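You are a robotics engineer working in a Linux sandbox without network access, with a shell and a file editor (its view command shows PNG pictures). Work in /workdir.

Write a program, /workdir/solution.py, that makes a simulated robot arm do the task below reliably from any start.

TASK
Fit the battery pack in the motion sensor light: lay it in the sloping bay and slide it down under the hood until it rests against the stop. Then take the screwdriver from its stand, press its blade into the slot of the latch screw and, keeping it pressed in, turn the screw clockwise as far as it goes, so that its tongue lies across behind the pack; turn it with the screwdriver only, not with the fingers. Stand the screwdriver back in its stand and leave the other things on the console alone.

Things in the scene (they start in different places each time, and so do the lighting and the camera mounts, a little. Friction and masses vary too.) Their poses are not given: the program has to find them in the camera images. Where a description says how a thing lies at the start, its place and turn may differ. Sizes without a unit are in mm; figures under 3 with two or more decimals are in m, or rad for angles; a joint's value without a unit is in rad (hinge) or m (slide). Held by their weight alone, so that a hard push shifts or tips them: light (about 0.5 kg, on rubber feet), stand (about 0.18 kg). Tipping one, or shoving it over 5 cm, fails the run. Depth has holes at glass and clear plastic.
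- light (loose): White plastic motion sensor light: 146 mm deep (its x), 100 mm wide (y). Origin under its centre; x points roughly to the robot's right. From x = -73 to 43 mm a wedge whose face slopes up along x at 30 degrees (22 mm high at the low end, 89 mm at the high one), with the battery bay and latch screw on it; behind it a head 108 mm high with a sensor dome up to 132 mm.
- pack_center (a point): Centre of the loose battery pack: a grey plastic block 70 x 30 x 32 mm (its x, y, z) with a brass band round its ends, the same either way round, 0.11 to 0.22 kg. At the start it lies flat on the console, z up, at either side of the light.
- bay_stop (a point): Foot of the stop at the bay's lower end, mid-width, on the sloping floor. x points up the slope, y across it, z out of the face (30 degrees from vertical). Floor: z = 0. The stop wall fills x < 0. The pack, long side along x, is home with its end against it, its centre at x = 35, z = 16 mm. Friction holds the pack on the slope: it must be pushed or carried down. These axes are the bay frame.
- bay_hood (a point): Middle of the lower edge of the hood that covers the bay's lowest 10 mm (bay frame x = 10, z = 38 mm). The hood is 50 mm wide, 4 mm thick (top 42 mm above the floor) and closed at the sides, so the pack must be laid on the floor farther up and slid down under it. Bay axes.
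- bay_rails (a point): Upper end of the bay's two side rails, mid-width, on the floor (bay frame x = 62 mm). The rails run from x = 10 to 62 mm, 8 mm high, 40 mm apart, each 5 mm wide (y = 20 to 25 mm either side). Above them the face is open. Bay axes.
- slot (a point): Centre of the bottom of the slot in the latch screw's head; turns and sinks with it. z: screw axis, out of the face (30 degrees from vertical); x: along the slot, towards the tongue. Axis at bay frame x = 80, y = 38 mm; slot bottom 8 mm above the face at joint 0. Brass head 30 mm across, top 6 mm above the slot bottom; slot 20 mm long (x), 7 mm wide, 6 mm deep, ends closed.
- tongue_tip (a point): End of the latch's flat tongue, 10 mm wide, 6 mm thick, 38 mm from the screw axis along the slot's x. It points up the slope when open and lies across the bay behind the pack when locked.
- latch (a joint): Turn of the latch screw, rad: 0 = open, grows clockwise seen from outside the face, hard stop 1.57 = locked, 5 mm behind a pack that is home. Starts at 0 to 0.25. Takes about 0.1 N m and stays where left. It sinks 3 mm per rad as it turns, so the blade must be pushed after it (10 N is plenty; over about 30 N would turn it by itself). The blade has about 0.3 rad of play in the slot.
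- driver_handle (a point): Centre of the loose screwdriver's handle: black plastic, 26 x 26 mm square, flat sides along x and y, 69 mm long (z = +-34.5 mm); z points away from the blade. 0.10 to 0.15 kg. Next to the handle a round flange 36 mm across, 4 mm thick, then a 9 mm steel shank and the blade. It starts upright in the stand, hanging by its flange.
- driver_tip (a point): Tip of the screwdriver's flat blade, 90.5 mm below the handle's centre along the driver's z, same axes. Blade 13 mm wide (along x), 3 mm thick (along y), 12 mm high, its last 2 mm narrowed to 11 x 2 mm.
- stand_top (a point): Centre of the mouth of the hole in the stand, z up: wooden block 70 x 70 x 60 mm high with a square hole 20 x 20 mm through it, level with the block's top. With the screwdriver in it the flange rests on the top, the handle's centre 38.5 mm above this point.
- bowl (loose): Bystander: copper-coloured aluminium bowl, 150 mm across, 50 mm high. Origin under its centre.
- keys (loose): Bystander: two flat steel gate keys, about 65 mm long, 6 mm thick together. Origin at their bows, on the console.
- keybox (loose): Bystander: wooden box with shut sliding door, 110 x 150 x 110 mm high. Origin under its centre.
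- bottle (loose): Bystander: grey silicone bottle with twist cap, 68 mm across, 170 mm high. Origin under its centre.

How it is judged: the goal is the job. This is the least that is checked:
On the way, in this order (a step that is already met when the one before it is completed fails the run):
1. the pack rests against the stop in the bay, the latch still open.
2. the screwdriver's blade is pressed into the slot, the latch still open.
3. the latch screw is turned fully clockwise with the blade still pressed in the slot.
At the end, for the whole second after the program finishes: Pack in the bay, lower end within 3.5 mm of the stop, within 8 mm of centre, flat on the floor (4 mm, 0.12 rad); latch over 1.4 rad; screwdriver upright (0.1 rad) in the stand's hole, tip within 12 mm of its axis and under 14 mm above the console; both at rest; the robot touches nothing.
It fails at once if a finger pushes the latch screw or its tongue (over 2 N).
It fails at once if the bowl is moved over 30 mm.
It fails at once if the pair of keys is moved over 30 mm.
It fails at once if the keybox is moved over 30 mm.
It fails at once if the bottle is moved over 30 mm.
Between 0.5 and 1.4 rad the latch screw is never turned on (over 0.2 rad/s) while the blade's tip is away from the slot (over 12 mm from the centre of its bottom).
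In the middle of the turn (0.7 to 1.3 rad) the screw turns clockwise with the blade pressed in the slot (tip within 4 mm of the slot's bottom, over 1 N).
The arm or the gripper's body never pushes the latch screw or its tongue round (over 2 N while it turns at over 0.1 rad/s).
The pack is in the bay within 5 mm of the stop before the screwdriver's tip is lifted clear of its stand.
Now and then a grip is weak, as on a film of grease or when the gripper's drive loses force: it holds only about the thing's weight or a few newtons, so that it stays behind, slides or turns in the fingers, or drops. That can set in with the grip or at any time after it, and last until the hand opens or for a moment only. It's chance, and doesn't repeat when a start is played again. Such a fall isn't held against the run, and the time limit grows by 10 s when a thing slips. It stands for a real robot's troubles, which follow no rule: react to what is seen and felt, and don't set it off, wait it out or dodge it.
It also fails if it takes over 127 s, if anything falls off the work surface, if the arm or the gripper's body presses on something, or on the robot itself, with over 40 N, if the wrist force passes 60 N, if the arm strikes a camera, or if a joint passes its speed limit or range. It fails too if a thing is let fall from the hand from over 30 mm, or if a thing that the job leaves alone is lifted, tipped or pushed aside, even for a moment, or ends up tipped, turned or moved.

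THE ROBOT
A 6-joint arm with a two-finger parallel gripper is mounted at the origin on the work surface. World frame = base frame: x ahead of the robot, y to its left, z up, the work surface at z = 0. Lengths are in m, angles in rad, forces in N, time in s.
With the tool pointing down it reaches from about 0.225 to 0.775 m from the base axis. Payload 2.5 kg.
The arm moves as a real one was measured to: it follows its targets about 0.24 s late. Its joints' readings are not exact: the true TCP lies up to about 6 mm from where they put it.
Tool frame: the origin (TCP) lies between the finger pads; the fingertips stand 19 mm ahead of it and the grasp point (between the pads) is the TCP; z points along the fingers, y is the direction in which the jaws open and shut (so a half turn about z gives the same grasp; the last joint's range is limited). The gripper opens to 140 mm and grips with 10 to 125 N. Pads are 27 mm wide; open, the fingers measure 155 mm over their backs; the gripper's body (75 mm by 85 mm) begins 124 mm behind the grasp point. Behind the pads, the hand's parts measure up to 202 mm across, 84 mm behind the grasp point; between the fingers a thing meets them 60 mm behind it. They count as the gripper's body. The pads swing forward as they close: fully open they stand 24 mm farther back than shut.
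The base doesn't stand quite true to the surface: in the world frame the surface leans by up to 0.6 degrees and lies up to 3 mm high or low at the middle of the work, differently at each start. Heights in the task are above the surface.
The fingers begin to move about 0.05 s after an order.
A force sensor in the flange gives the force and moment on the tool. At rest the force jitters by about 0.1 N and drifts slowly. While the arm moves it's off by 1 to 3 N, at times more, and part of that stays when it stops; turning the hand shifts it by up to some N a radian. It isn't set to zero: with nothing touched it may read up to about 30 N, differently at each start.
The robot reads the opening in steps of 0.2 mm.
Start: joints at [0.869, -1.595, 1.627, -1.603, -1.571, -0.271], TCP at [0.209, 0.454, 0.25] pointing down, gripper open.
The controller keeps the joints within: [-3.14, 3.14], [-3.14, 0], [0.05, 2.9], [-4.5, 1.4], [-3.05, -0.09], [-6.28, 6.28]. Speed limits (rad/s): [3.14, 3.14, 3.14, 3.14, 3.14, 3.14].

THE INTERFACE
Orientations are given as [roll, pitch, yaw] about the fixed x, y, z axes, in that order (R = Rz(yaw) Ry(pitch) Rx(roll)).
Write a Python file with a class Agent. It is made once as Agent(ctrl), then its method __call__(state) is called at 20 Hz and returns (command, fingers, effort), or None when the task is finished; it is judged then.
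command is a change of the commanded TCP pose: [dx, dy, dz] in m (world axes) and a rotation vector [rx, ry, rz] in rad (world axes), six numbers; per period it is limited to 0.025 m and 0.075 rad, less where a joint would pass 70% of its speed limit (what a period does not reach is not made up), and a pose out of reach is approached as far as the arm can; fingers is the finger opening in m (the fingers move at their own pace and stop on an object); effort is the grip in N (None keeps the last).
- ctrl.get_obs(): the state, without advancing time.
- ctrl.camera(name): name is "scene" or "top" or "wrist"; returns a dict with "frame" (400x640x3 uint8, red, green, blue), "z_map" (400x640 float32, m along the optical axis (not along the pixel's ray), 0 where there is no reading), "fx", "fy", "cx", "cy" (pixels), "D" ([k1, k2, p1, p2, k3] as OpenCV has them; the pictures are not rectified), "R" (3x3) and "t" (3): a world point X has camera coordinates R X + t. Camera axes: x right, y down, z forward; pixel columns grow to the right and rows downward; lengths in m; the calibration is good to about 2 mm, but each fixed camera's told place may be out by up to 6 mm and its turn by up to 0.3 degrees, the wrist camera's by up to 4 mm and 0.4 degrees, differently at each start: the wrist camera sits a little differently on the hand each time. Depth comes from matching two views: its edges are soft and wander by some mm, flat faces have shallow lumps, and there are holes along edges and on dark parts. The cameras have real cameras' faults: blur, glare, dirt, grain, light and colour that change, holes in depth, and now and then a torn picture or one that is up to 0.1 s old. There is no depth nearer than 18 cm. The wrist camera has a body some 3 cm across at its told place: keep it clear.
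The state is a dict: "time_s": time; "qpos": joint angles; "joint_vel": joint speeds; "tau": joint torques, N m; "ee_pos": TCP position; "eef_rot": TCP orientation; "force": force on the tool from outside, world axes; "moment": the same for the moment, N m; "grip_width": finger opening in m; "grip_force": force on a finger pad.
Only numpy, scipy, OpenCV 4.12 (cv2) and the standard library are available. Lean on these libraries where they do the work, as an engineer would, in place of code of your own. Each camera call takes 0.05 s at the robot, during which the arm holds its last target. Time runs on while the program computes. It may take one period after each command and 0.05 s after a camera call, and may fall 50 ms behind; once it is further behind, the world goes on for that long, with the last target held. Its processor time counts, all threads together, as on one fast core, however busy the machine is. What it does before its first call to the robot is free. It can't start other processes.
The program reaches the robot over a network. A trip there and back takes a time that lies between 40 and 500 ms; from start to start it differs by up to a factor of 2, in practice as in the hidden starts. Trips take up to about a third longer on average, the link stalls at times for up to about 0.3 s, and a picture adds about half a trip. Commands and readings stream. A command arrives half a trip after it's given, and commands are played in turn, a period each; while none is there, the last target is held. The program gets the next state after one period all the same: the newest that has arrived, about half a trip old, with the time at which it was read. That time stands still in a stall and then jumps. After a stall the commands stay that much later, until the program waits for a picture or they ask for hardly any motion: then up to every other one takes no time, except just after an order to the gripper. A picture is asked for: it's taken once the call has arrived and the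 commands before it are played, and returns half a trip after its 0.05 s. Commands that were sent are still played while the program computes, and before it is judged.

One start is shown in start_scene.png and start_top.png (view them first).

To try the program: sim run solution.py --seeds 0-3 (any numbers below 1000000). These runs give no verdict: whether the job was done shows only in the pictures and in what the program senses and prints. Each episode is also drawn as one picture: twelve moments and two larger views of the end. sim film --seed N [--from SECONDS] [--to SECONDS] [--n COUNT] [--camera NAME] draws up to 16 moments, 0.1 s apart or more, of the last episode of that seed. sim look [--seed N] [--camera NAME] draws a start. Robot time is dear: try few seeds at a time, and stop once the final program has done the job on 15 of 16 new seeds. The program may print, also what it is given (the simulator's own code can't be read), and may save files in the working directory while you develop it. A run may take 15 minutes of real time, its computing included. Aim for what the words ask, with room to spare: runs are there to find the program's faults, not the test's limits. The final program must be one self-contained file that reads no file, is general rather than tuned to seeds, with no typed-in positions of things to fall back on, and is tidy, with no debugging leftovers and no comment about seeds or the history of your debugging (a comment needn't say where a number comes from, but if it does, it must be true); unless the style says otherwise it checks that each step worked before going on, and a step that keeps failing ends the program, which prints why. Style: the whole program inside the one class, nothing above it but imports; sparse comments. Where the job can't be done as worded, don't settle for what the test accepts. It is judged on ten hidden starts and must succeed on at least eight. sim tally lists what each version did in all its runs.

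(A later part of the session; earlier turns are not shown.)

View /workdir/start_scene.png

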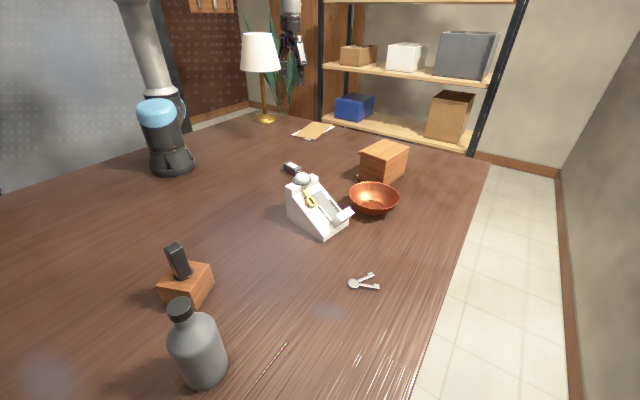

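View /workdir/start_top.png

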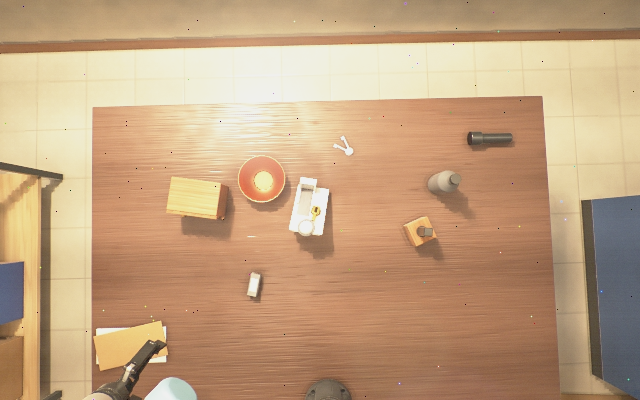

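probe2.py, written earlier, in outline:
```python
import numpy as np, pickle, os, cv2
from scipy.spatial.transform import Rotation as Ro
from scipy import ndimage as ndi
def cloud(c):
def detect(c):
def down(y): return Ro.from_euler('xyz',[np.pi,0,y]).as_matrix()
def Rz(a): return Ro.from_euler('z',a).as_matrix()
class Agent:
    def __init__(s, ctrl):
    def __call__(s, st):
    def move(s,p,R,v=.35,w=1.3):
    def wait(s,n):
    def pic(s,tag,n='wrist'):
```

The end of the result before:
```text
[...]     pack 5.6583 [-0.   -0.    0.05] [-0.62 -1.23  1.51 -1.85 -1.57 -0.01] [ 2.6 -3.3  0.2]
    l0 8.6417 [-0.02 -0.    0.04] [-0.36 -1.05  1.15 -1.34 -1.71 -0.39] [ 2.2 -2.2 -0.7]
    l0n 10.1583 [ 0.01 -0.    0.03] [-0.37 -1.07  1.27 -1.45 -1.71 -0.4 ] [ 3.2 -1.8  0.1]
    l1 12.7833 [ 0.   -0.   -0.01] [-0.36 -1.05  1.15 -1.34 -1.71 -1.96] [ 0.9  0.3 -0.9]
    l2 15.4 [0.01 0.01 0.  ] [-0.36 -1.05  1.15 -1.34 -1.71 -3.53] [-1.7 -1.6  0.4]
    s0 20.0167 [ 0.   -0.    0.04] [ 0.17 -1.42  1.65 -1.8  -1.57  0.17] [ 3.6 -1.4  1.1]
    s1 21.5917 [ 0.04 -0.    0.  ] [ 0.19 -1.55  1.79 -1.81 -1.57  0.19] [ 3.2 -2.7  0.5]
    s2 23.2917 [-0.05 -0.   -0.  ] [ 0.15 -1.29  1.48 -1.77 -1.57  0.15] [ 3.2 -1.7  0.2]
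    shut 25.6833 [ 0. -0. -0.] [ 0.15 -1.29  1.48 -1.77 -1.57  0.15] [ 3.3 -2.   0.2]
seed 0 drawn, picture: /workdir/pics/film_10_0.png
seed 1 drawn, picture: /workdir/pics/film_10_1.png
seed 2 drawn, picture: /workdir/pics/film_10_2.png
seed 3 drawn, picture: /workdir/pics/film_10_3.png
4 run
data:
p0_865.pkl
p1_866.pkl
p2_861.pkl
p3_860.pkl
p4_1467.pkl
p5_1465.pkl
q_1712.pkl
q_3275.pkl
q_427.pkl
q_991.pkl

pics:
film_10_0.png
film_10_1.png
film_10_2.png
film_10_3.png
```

```bash
cd /workdir; cat > v2.py <<'E'
import pickle,glob,numpy as np,cv2
from probe2 import cloud
fs=['data/q_991.pkl','data/q_3275.pkl','data/q_427.pkl','data/q_1712.pkl']
D=[{t:(s,c) for t,s,c in pickle.load(open(f,'rb'))[0]} for f in fs]
def dm(c,lo=.18,hi=.40):
    z=c['z_map'];a=cv2.applyColorMap(np.clip((z-lo)/(hi-lo)*255,0,255).astype('u1'),cv2.COLORMAP_TURBO); a[z==0]=0;return a
if __name__=='__main__':
  for nm,tags in(('a',['l0n','l1','l2']),('c',['pack','s1','shut'])):
    cv2.imwrite(nm+'.png',np.vstack([np.hstack([d[t][1]['frame'][...,::-1] for t in tags]) for d in D]))
  cv2.imwrite('b.png',np.vstack([np.hstack([dm(d[t][1]) for t in ('l0n','pack','s1')]) for d in D]))
E
python3 v2.py
```

View /workdir/a.png

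View /workdir/b.png

View /workdir/c.png

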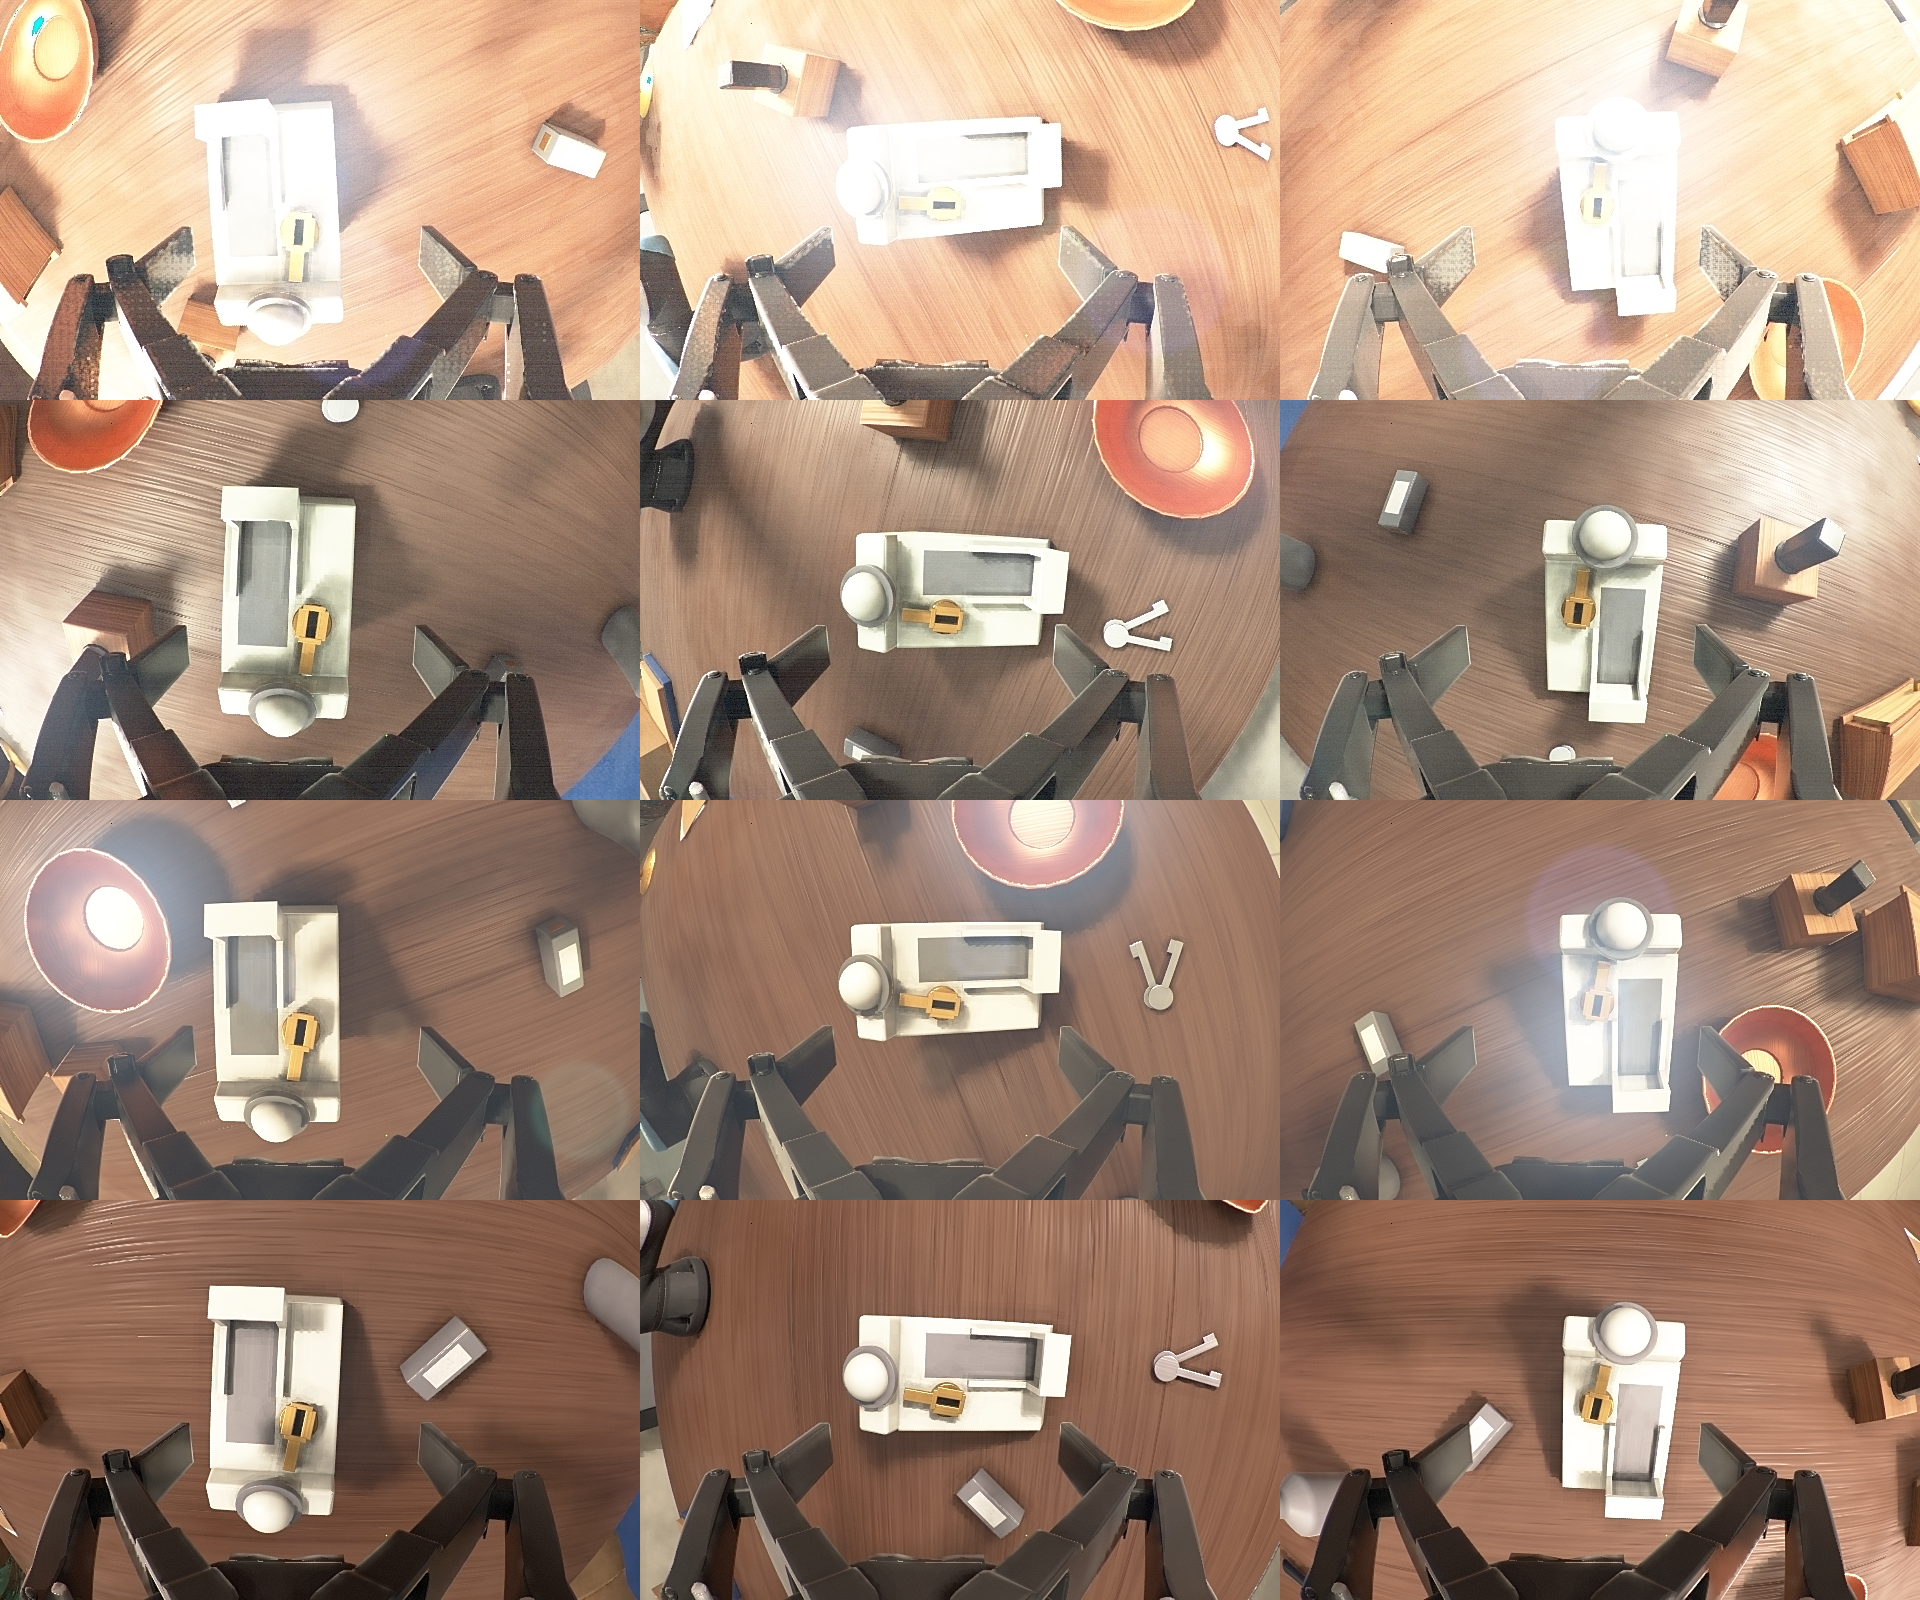

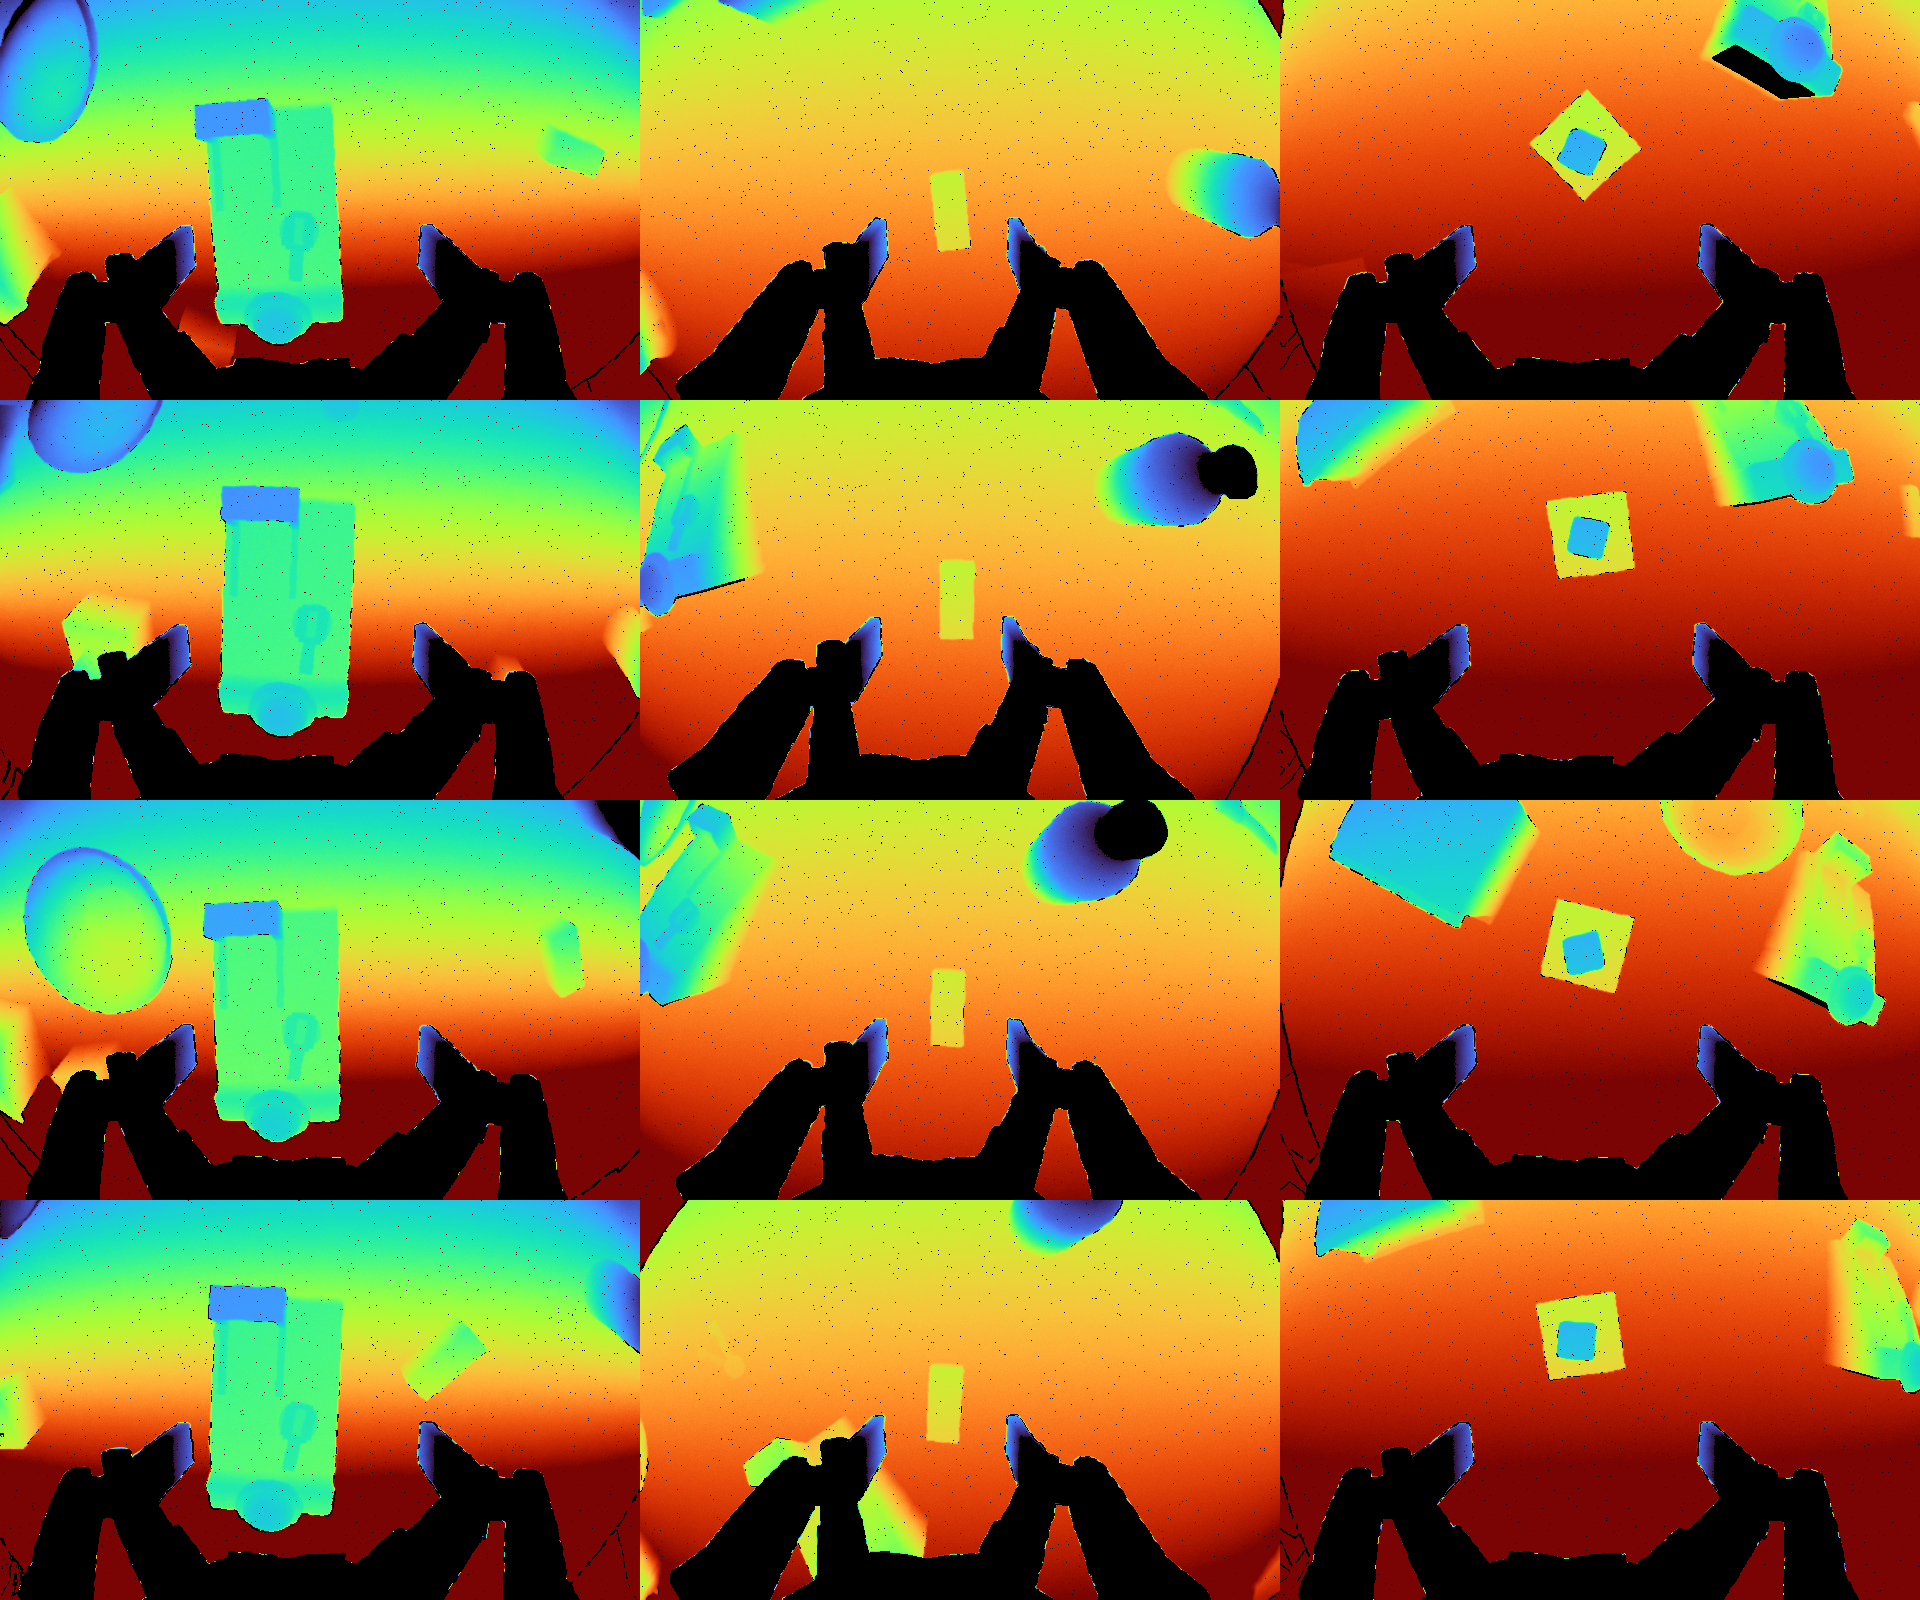

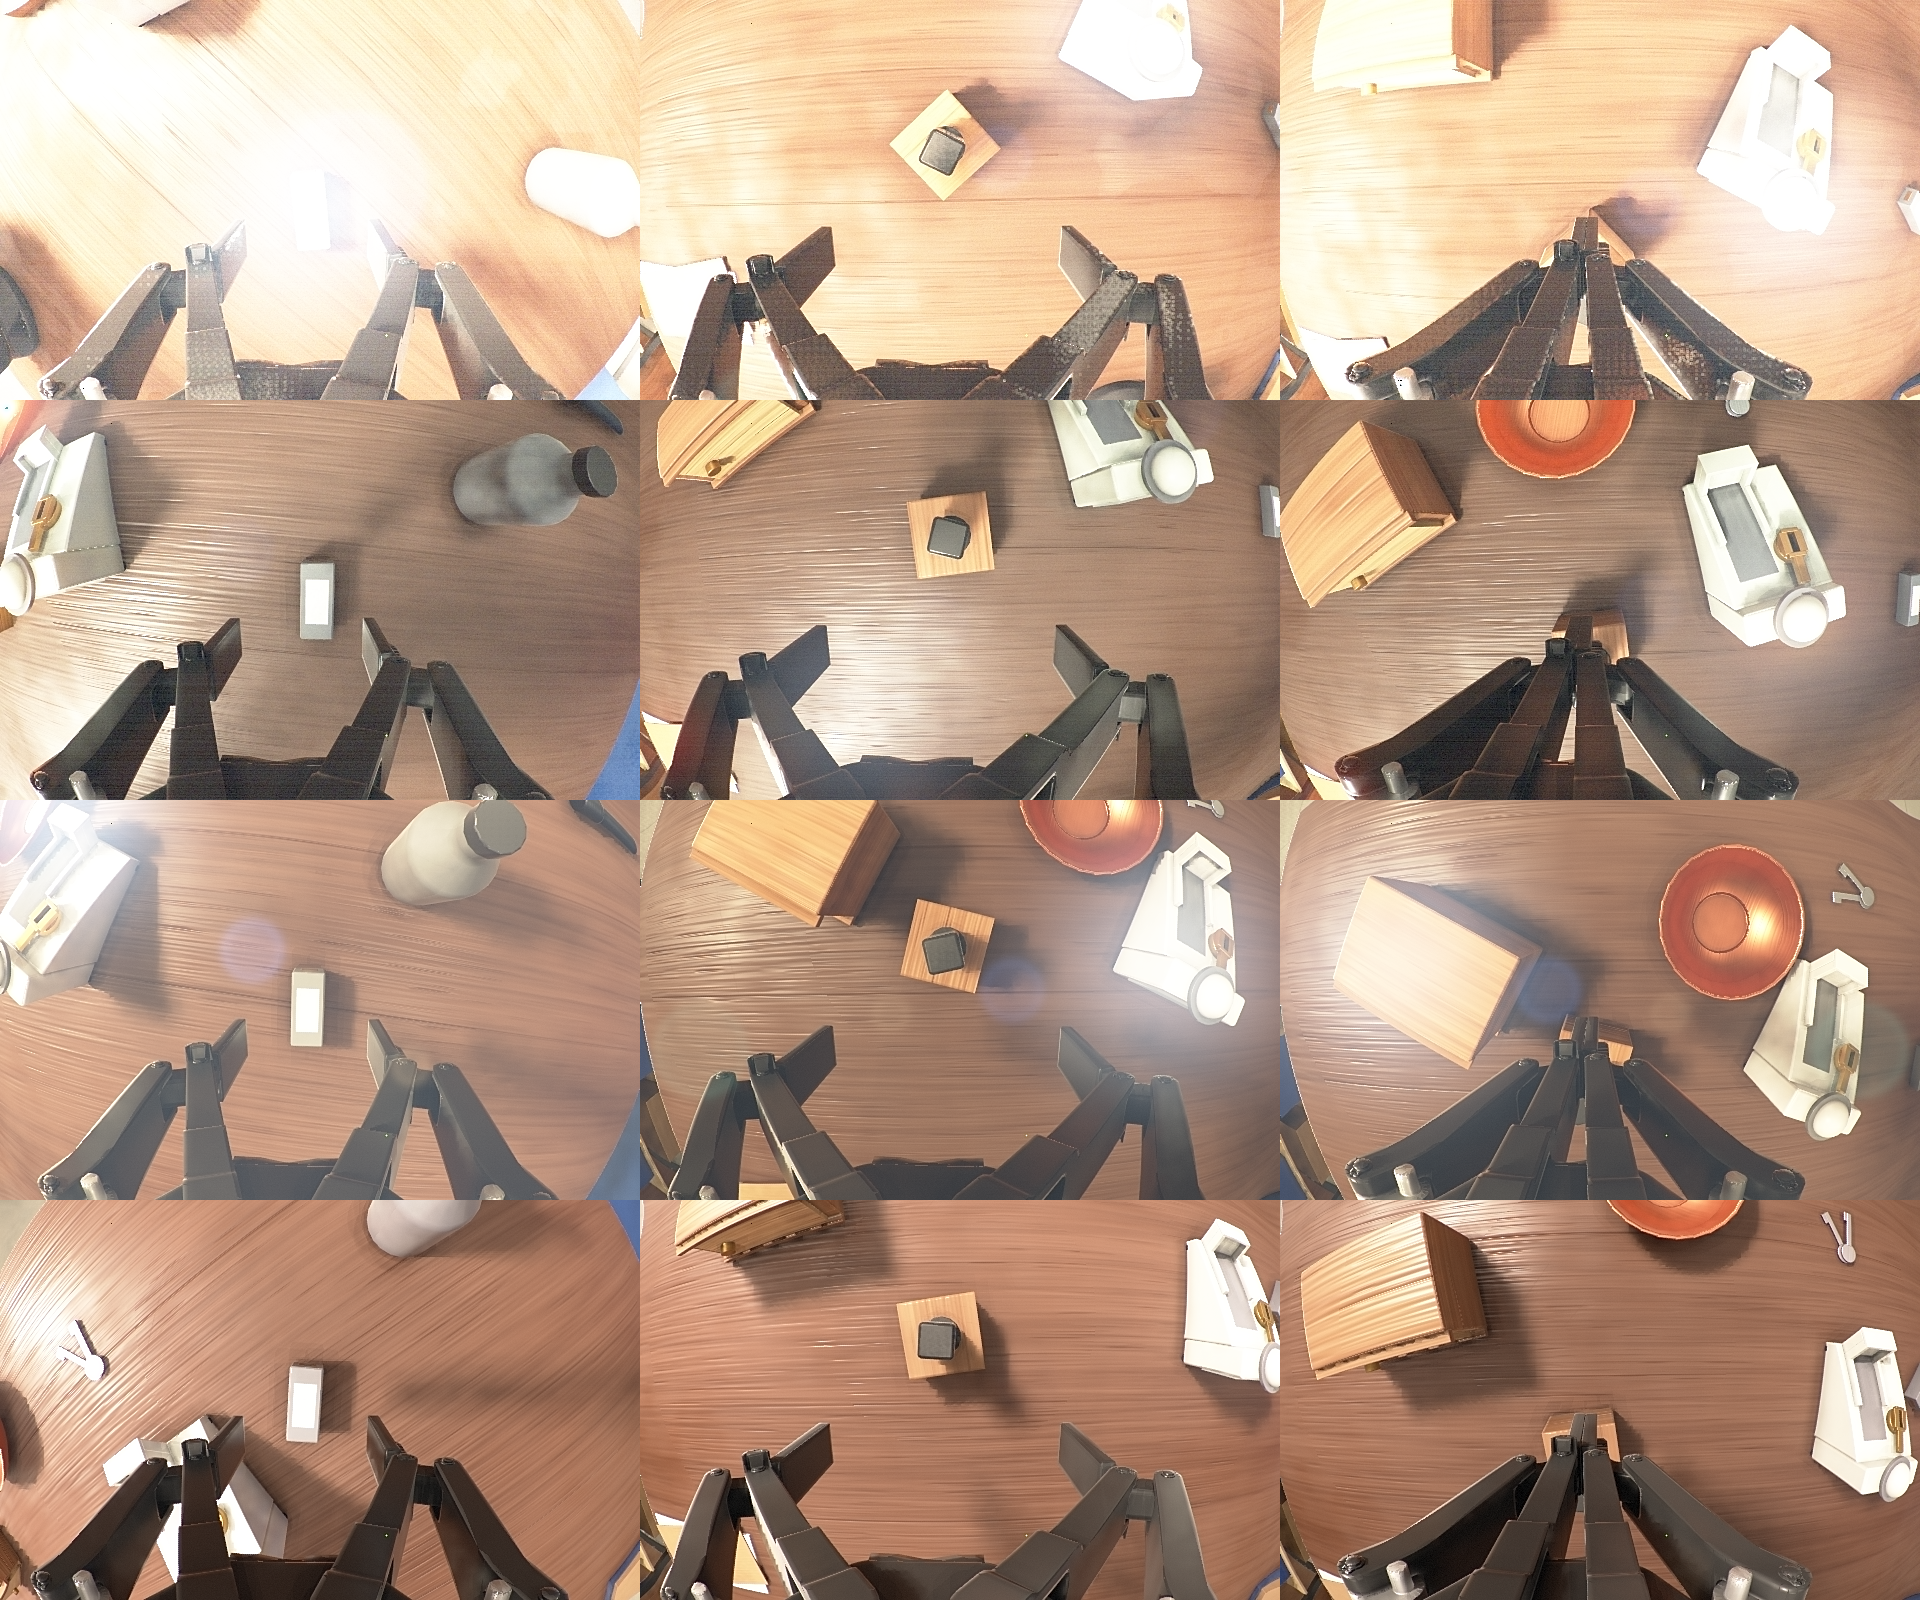

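```bash
cd /workdir; cat > v3.py <<'E'
from v2 import *
from probe2 import detect,Rz,Ro
np.set_printoptions(precision=2,suppress=True)
def proj(c,X):
    K=np.array([[c['fx'],0,c['cx']],[0,c['fy'],c['cy']],[0,0,1]])
    P=X.reshape(-1,3)@c['R'].T+c['t']; n=P[:,:2]/P[:,2:]; r2=(n**2).sum(1,keepdims=True)
    n=n*(1+c['D'][0]*r2+c['D'][1]*r2**2)
    return (n*[c['fx'],c['fy']]+[c['cx'],c['cy']]).reshape(X.shape[:-1]+(2,)).astype('f4')
rows=[];rows2=[]
for d in D:
    (x,y),a=detect(d['top'][1])['light']
    B=Rz(a)@Ro.from_euler('y',-np.pi/6).as_matrix(); o=np.r_[x,y,0]+Rz(a)@[-.064,-.012,.027]
    row=[];row2=[]
    for t in('l0n','l0','l1','l2'):
        c=d[t][1];X=cloud(c);Q=(X-o)@B
        m=(c['z_map']>0)&(Q[...,0]>15e-3)&(Q[...,0]<.115)&(Q[...,1]>-.03)&(Q[...,1]<.055)&(abs(Q[...,2])<.012)
        P=Q[m];k=np.ones(len(P),bool);A=np.c_[P[:,:2],np.ones(len(P))]
        for th in(.004,.002,.0015,.001):
            w=np.linalg.lstsq(A[k],P[k,2],rcond=None)[0];k=abs(A@w-P[:,2])<th
        print(t,np.degrees(w[:2]),w[2]*1e3+w[0]*80+w[1]*38,(A@w-P[:,2])[k].std()*1e3)
        h=Q[...,2]-Q[...,:2]@w[:2]-w[2]
        gx,gy=np.mgrid[-25:165:.4,-50:75:.4]/1e3
        G=np.dstack([gx,gy,gx*w[0]+gy*w[1]+w[2]+.008])@B.T+o
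        uv=proj(c,G)
        row.append(cv2.remap(c['frame'][...,::-1].copy(),uv,None,cv2.INTER_CUBIC))
        hh=cv2.remap(h.astype('f4'),uv,None,cv2.INTER_NEAREST)
        row2.append(cv2.applyColorMap(np.clip((hh+.003)/.02*255,0,255).astype('u1'),cv2.COLORMAP_TURBO))
    rows.append(np.hstack(row));rows2.append(np.hstack(row2))
cv2.imwrite('a.png',np.vstack(rows));cv2.imwrite('b.png',np.vstack(rows2))
E
python3 v3.py
```

View /workdir/a.png

View /workdir/b.png

```text
l0n [-0.41  0.67] 5.343836407446002 0.5016885051728589
l0 [-0.4   0.69] 5.402135090687493 0.5072667880881457
l1 [-0.11  1.  ] 5.933861335675042 0.5036345067023428
l2 [-0.43  1.34] 6.234546209241054 0.5006707279388133
l0n [-0.01 -1.57] 4.876978196512387 0.506798829036071
l0 [-0.04 -1.57] 4.826926359875252 0.51138779268139
l1 [ 0.06 -1.29] 4.947178165885902 0.5111116406091261
l2 [-0.07 -1.19] 5.768129816245317 0.5003425720260366
l0n [-0.62 -0.27] -0.39481185746516145 0.5089038788916058
l0 [-0.62 -0.23] -0.2945706726837469 0.5096607194932422
l1 [-0.76 -0.49] 0.4046549228053357 0.5107452286902654
l2 [-0.4  -0.52] 0.6057925577575078 0.5022051546893169
l0n [-1.06 -2.08] 1.3271680372242176 0.503329487504893
l0 [-1.06 -2.07] 1.256483113382244 0.5113831688510878
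l1 [-0.93 -1.87] 1.3435134977317833 0.5059630060873491
l2 [-1.1  -1.69] 1.3578659634145276 0.5073574922850334
```

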